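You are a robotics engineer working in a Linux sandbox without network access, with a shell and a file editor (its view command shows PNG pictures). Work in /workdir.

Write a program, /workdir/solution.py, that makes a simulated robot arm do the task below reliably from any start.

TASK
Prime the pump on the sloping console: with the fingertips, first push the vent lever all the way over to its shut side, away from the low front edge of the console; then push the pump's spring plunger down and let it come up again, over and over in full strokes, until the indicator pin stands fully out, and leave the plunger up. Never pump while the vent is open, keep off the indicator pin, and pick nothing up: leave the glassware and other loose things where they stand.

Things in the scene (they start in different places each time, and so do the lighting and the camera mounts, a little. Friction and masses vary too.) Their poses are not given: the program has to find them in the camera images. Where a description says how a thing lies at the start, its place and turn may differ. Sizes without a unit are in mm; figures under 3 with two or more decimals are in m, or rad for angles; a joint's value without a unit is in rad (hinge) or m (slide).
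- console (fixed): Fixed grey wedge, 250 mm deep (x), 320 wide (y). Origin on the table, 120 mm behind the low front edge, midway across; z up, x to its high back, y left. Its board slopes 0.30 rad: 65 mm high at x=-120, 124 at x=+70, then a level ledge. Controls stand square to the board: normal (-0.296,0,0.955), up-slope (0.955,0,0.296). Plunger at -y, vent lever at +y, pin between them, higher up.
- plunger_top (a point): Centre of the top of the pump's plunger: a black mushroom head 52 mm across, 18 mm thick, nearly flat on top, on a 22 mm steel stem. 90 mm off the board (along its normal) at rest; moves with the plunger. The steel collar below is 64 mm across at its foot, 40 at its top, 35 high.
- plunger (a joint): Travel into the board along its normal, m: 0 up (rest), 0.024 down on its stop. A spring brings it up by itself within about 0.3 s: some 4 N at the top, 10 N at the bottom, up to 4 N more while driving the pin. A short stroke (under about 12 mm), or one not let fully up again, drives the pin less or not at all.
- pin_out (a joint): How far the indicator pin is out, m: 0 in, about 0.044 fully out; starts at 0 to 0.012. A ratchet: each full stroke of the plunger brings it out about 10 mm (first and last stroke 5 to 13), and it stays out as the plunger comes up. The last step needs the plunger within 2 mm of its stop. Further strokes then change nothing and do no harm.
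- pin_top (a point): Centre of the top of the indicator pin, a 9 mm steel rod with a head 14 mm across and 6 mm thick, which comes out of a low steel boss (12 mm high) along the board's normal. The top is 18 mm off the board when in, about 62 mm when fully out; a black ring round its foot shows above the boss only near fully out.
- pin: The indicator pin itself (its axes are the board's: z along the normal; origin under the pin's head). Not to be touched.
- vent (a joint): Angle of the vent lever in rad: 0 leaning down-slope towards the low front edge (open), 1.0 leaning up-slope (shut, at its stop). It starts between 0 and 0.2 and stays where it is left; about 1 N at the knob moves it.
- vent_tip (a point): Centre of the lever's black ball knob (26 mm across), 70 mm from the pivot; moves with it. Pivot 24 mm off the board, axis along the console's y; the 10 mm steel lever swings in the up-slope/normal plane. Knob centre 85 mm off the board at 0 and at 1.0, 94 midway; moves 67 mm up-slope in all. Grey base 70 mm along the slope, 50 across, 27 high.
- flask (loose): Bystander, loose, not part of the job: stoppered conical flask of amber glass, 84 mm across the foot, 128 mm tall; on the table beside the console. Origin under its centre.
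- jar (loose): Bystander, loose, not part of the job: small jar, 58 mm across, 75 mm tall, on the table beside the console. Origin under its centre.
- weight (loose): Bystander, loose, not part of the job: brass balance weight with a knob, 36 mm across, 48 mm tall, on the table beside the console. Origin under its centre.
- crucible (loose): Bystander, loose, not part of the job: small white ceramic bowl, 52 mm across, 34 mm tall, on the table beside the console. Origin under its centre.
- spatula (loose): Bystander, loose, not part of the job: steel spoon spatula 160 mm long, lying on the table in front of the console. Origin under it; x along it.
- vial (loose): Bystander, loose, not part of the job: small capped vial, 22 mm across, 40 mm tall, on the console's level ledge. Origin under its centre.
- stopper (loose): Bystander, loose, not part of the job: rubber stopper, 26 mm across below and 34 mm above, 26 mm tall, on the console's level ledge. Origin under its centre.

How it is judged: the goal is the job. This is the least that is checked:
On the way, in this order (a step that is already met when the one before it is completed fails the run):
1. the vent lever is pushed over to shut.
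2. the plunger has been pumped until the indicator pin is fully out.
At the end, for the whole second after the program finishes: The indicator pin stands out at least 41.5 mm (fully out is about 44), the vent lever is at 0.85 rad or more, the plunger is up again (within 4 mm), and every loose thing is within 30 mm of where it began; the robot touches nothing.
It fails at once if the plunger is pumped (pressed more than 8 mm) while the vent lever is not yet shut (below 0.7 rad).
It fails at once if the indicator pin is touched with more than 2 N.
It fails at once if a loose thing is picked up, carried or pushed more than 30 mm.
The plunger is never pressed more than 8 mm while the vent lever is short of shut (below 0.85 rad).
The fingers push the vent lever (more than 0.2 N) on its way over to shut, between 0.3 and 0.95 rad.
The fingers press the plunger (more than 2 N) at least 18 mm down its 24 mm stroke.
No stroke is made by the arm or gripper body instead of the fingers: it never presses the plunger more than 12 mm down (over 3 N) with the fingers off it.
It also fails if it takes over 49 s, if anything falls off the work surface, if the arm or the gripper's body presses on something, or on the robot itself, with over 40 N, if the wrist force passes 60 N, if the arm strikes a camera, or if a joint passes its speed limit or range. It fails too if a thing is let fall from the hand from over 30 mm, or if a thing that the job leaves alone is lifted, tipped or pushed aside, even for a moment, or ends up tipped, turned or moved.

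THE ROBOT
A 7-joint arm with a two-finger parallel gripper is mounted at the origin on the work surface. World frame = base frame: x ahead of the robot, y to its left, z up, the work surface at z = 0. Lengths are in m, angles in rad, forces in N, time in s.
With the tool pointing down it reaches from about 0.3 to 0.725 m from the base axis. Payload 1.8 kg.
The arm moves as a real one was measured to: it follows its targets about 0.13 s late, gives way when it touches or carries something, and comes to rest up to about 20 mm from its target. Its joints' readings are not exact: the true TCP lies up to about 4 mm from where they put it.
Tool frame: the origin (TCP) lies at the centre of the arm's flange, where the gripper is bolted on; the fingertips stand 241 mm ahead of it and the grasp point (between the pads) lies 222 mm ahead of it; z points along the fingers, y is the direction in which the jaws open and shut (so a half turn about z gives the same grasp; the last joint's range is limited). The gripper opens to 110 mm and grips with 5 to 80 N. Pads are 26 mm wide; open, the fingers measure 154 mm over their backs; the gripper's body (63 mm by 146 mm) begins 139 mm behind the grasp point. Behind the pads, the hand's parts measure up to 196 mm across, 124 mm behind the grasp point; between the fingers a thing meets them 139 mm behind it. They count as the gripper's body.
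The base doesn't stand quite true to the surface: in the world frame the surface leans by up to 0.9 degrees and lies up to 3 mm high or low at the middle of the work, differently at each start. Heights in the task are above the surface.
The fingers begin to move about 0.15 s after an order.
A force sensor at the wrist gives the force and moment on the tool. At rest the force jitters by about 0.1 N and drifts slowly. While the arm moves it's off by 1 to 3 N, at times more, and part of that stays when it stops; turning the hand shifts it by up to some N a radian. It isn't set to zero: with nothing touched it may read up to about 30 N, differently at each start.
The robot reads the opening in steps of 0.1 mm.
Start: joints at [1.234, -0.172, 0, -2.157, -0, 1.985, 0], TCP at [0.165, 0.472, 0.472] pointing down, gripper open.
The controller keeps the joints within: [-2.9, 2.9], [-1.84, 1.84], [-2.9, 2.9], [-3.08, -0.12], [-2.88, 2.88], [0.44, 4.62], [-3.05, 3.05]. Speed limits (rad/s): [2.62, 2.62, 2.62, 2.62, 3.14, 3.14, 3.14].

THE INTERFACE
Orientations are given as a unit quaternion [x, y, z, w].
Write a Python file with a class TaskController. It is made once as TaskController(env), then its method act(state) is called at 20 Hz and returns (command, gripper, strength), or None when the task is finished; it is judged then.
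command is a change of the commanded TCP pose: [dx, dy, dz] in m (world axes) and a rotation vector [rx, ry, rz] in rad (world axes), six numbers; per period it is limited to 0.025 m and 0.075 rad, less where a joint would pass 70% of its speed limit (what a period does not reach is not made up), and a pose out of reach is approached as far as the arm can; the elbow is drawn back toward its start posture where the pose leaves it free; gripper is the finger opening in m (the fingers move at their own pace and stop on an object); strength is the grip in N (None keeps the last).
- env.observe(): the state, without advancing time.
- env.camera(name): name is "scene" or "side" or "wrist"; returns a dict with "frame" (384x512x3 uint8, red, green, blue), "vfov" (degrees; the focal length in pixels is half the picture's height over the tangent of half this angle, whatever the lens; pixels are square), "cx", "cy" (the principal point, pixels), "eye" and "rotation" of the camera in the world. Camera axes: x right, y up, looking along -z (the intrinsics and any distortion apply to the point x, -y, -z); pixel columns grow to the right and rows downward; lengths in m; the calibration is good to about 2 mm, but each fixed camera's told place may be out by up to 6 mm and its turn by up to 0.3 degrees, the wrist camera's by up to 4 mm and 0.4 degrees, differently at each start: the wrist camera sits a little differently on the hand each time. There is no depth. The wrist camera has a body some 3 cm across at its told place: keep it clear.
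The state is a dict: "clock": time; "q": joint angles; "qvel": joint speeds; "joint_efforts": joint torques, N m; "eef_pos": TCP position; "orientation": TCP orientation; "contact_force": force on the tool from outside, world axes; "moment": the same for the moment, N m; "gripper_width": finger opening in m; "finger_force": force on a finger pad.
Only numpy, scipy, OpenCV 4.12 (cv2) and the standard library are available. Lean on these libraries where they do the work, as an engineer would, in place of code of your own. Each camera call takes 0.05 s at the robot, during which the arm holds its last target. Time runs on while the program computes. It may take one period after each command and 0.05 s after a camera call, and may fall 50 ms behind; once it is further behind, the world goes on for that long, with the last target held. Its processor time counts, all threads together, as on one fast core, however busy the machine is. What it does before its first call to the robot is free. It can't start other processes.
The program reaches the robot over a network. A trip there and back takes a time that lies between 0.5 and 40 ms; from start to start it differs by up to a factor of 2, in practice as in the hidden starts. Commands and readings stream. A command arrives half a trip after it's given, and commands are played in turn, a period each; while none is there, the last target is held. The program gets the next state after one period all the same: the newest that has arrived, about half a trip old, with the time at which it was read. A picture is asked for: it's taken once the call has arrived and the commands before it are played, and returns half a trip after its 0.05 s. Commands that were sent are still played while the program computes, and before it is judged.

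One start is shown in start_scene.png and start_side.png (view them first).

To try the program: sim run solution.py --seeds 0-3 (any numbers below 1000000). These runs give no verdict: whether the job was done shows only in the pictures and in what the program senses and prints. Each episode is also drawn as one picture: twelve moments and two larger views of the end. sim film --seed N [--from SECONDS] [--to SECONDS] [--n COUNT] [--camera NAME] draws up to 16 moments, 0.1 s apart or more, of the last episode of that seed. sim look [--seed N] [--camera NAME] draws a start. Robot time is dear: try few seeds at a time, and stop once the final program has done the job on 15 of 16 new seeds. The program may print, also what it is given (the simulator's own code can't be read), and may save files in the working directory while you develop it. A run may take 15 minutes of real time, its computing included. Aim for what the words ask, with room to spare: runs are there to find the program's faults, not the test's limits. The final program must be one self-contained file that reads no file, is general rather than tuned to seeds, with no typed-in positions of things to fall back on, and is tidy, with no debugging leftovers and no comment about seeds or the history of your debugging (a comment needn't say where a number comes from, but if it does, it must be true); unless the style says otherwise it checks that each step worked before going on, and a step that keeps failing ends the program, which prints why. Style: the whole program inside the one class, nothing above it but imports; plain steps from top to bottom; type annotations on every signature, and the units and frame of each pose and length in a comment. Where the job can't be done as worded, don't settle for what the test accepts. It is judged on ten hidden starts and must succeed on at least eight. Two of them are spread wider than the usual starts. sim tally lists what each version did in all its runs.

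View /workdir/start_scene.png

View /workdir/start_side.png

```bash
cd /workdir; ls -la; sim --help; sim run --help; sim look --help; sim film --help; python3 -V; nproc
```

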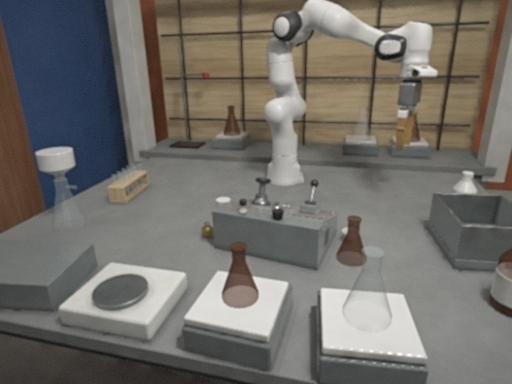

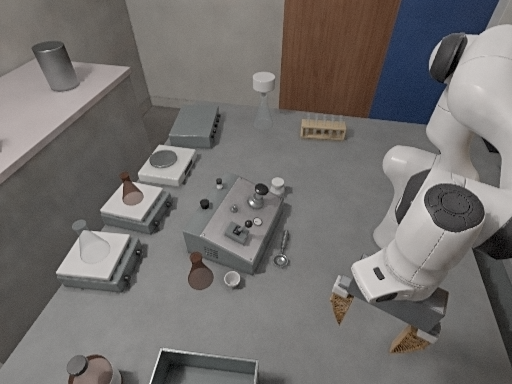

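```text
total 524
drwxr-xr-x  3 agent agent   4096 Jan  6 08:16 .
drwxr-xr-x 23 root  root    4096 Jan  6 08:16 ..
drwxr-xr-x  2 agent agent   4096 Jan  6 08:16 pics
-rw-r--r--  1 agent agent 251494 Jan  1  1970 start_scene.png
-rw-r--r--  1 agent agent 269550 Jan  1  1970 start_side.png
usage: sim [-h] {run,look,film,tally} ...

positional arguments:
  {run,look,film,tally}

options:
  -h, --help            show this help message and exit
usage: sim run [-h] [--seeds SEEDS] [--film] program

positional arguments:
  program

options:
  -h, --help     show this help message and exit
  --seeds SEEDS
  --film
usage: sim look [-h] [--seed SEED] [--camera CAMERA]

options:
  -h, --help       show this help message and exit
  --seed SEED
  --camera CAMERA
usage: sim film [-h] [--seed SEED] [--from START] [--to STOP] [--n N]
                [--camera CAMERA]

options:
  -h, --help       show this help message and exit
  --seed SEED
  --from START
  --to STOP
  --n N
  --camera CAMERA
Python 3.13.15
4
```

```bash
cd /workdir; for s in 0 1 2 3; do sim look --seed $s --camera side; done; sim look --seed 0 --camera wrist; sim look --seed 0; ls pics; python3 -c "import cv2,scipy,numpy;print(cv2.__version__,scipy.__version__,numpy.__version__)"; pip list 2>/dev/null
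```

```text
picture: /workdir/pics/look_1.png
picture: /workdir/pics/look_2.png
picture: /workdir/pics/look_3.png
picture: /workdir/pics/look_4.png
picture: /workdir/pics/look_5.png
picture: /workdir/pics/look_6.png
look_1.png
look_2.png
look_3.png
look_4.png
look_5.png
look_6.png
4.12.0 1.16.1 2.3.5
```

```bash
cd /workdir; python3 -c "
import cv2,numpy as np
im=[cv2.imread(f'pics/look_{i}.png') for i in range(1,7)]
print([i.shape for i in im])
im=[cv2.resize(i,(768,576)) for i in im]
cv2.imwrite('m.png',np.vstack([np.hstack(im[0:2]),np.hstack(im[2:4]),np.hstack(im[4:6])]))"
```

View /workdir/m.png

```text
[(384, 512, 3), (384, 512, 3), (384, 512, 3), (384, 512, 3), (384, 512, 3), (384, 512, 3)]
```

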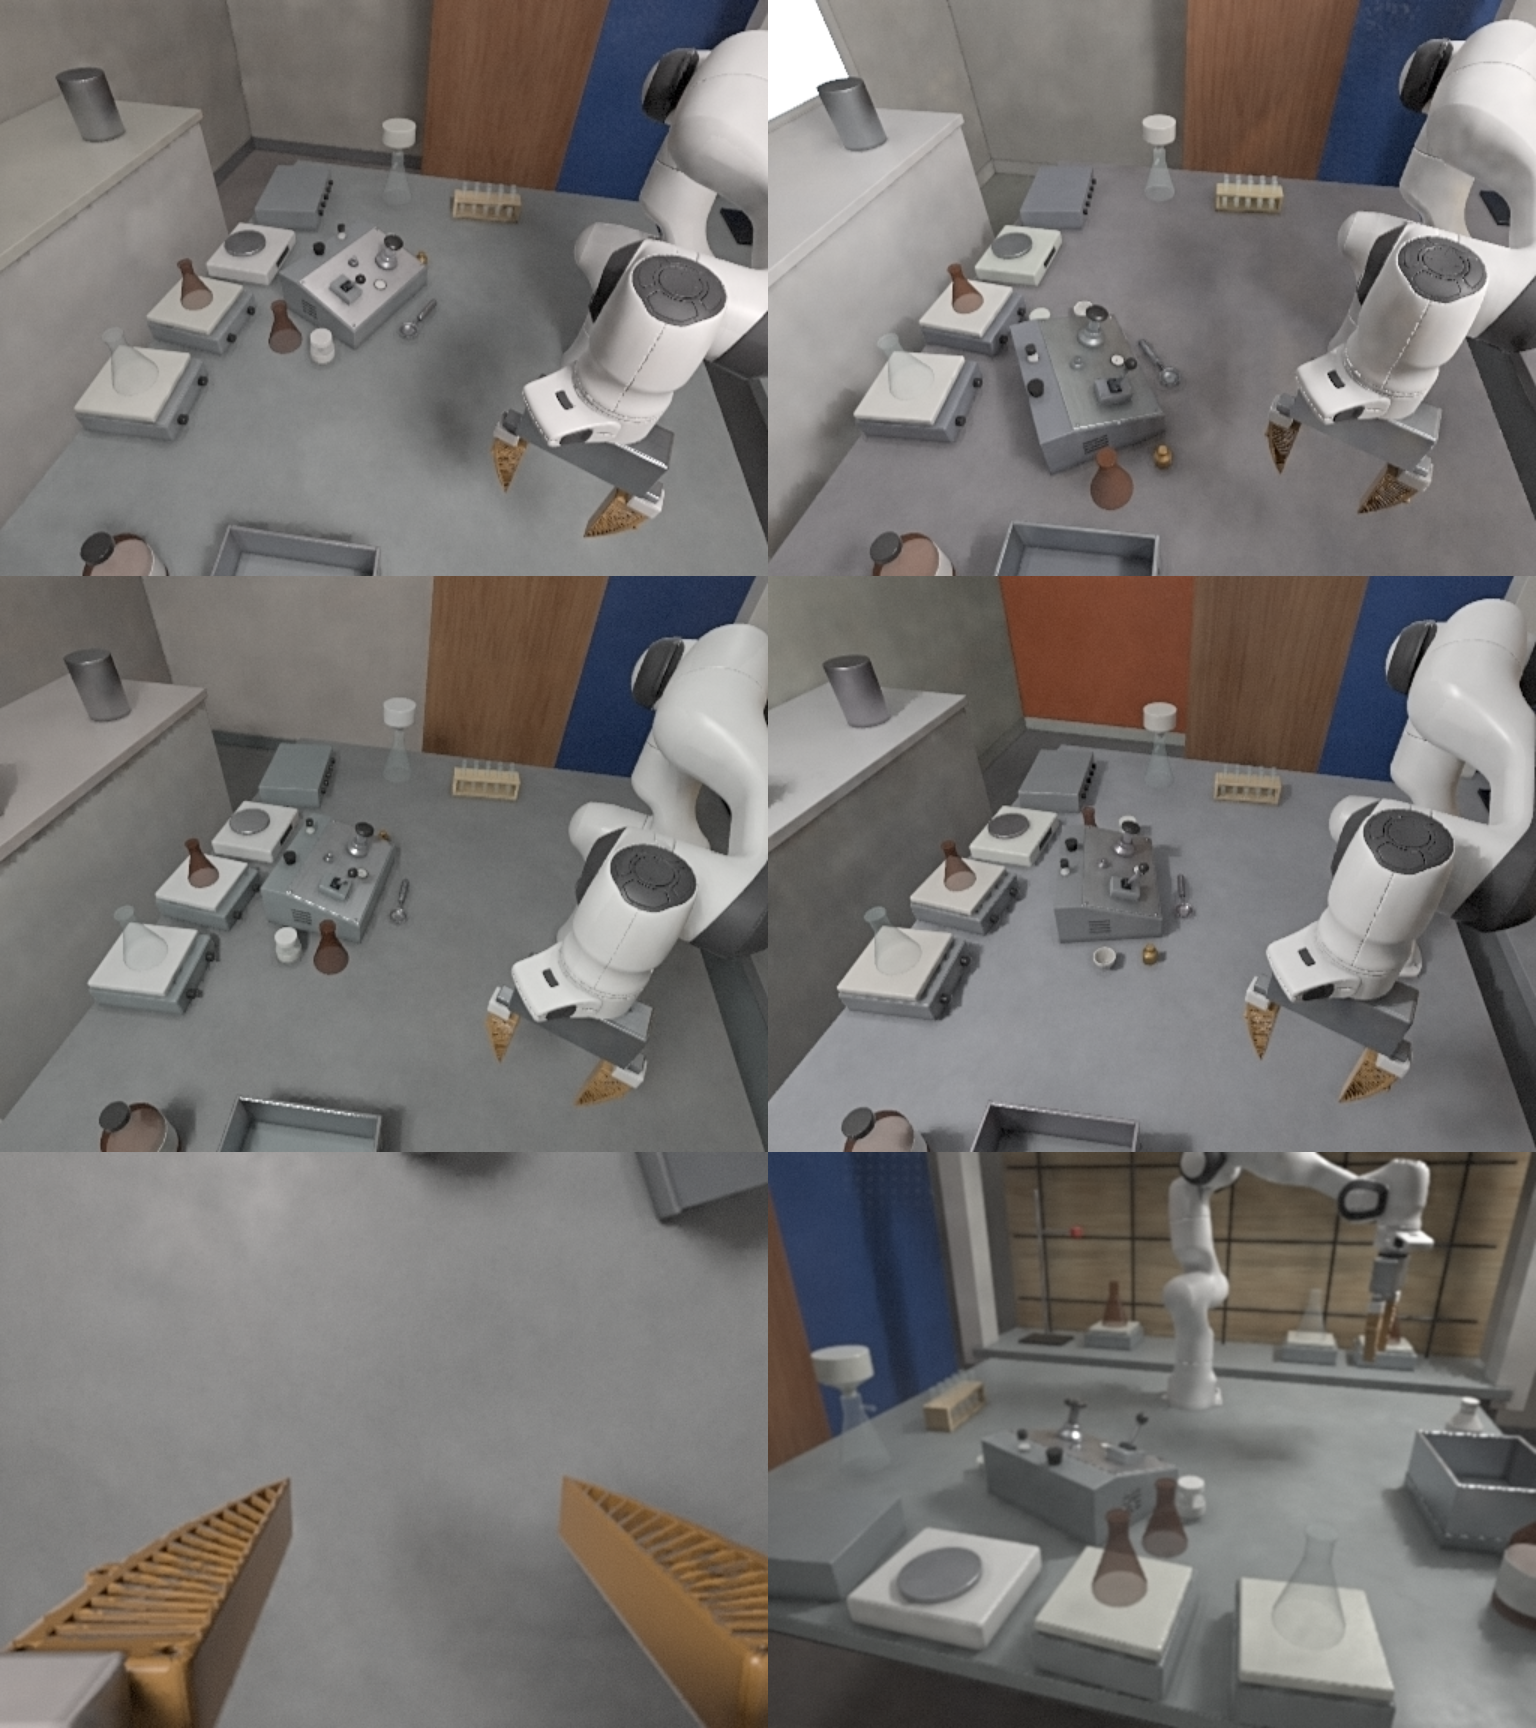

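```bash
cd /workdir; mkdir -p d; cat > probe.py <<'E'
import numpy as np, pickle, time, os
from scipy.spatial.transform import Rotation as R
class TaskController:
    def __init__(s, env):
        s.env=env; s.g=s.run(); s.log=[]; s.shots=[]
    def act(s, st):
        s.st=st
        if not hasattr(s,'p'): s.p=np.array(st['eef_pos']); s.r=R.from_quat(st['orientation'])
        s.log.append((dict(st),s.p.copy(),s.r.as_quat()))
        return next(s.g,None)
    def move(s,p,r,T,w=0.0):
        p0,r0=s.p.copy(),s.r; rv=(r*r0.inv()).as_rotvec(); n=int(T*20)
        for i in range(1,n+1):
            u=i/n; u=u*u*(3-2*u)
            pn=p0+(p-p0)*u; rn=R.from_rotvec(rv*u)*r0
            c=np.r_[pn-s.p,(rn*s.r.inv()).as_rotvec()]; s.p,s.r=pn,rn
            yield c,w,40
    def snap(s,names):
        s.shots.append(({n:s.env.camera(n) for n in names},dict(s.st)))
    def run(s):
        s.snap(['scene','side','wrist'])
        print(s.st)
        for n,c in s.shots[0][0].items(): print(n,{k:v for k,v in c.items() if k!='frame'})
        c=s.shots[0][0]['wrist']
        print(s.r.as_matrix()); print('cam in tool',s.r.inv().apply(np.array(c['eye'])-s.p))
        r=R.from_matrix([[1,0,0],[0,-1,0],[0,0,-1]])
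        if (r*s.r.inv()).magnitude()>np.pi/2+0.3: r=r*R.from_rotvec([0,0,np.pi])
        for p in [(0.48,0,0.62),(0.48,0.08,0.54),(0.48,-0.08,0.54)]:
            yield from s.move(np.array(p),r,2.5 if p[2]>0.6 else 1.2)
            yield from s.move(np.array(p),r,0.8)
            s.snap(['scene','side','wrist']); print(s.st['clock'],s.st['eef_pos'],s.st['q'],(R.from_quat(s.st['orientation'])*r.inv()).as_rotvec(),s.st['contact_force'])
        pickle.dump((s.shots,s.log),open(f'/workdir/d/p_{len(os.listdir("/workdir/d"))}.pkl','wb'))
E
sim run probe.py --seeds 0; ls d
```

```text
seed 0: ran (9.47 s)
  peaks (forces smoothed over 0.04 s; joint_speed as a share of its limit): {'wrist_N': 1.16, 'joint_speed': 0.19}
  printed:
    {'clock': 0.0, 'q': array([ 1.23398459e+00, -1.72043857e-01, -1.11478940e-05, -2.15799186e+00,
           -6.50762156e-08,  1.98512872e+00,  2.96153526e-05]), 'qvel': array([-2.83714664e-03, -8.42632779e-04, -2.17405922e-03,  4.12843326e-05,
            1.32495991e-03,  4.07474859e-03,  2.87686673e-04]), 'joint_efforts': array([ -0.08490359, -27.41810681,  -0.25616264,  25.24980499,
             0.70688891,   2.69131435,  -0.06675186]), 'eef_pos': array([0.16516333, 0.47167068, 0.47200033]), 'orientation': array([ 8.15634022e-01,  5.78568037e-01, -3.34645441e-04,  2.36261384e-04]), 'contact_force': array([  4.63893762,   8.74220145, -14.63209777]), 'moment': array([ 0.21729676, -0.27160735, -0.09453283]), 'finger_force': 0.0, 'gripper_width': 0.11055000000000001}
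    scene {'vfov': 56.35544943189127, 'cx': 252.08894215245826, 'cy': 185.92429996140288, 'eye': array([1.5393405 , 0.25904801, 0.58505304]), 'rotation': array([0.33994101, 0.43066561, 0.66516727, 0.50647778])}
    side {'vfov': 63.152267877966025, 'cx': 255.44217208351589, 'cy': 192.79963837802583, 'eye': array([0.33550794, 0.79907209, 0.89961928]), 'rotation': array([-0.03989536,  0.39918538,  0.90958813, -0.1082073 ])}
    wrist {'vfov': 53.840104754802795, 'cx': 258.62135404097734, 'cy': 192.86514580531826, 'eye': array([0.17737663, 0.55009237, 0.45219754]), 'rotation': array([-0.11775012,  0.02062876, -0.16630308,  0.97880164])}
    [[ 3.30517828e-01  9.43799709e-01 -2.72509845e-04]
     [ 9.43799393e-01 -3.30517940e-01 -7.72635958e-04]
     [-8.19282985e-04 -1.82466751e-06 -9.99999664e-01]]
    cam in tool [ 0.07806728 -0.01439283  0.01973886]
    3.5083 [4.76839731e-01 1.01679102e-04 6.15965383e-01] [ 0.36043472 -0.27024262 -0.30261474 -1.87825163 -0.09634309  1.63067244
      0.0797791 ] [-0.01569021 -0.01231617 -0.00680267] [  7.2362033    5.99815846 -14.87130882]
    5.725 [0.48055181 0.07887431 0.53931323] [ 0.2743177  -0.23321522 -0.0975021  -2.04538768 -0.04184925  1.80146803
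      0.1735528 ] [-0.01994958  0.00828522  0.01582509] [  7.48316745   5.74163457 -14.72368552]
    7.9417 [ 0.48123216 -0.0786748   0.53704567] [ 0.03177906 -0.23320536 -0.17462766 -2.04802861 -0.04092023  1.8052068
     -0.11758977] [ 0.0020565   0.01267868 -0.01060023] [  7.62485151   6.22858067 -14.75539072]
seed 0 drawn, picture: /workdir/pics/film_1_0.png
1 run
p_0.pkl
```

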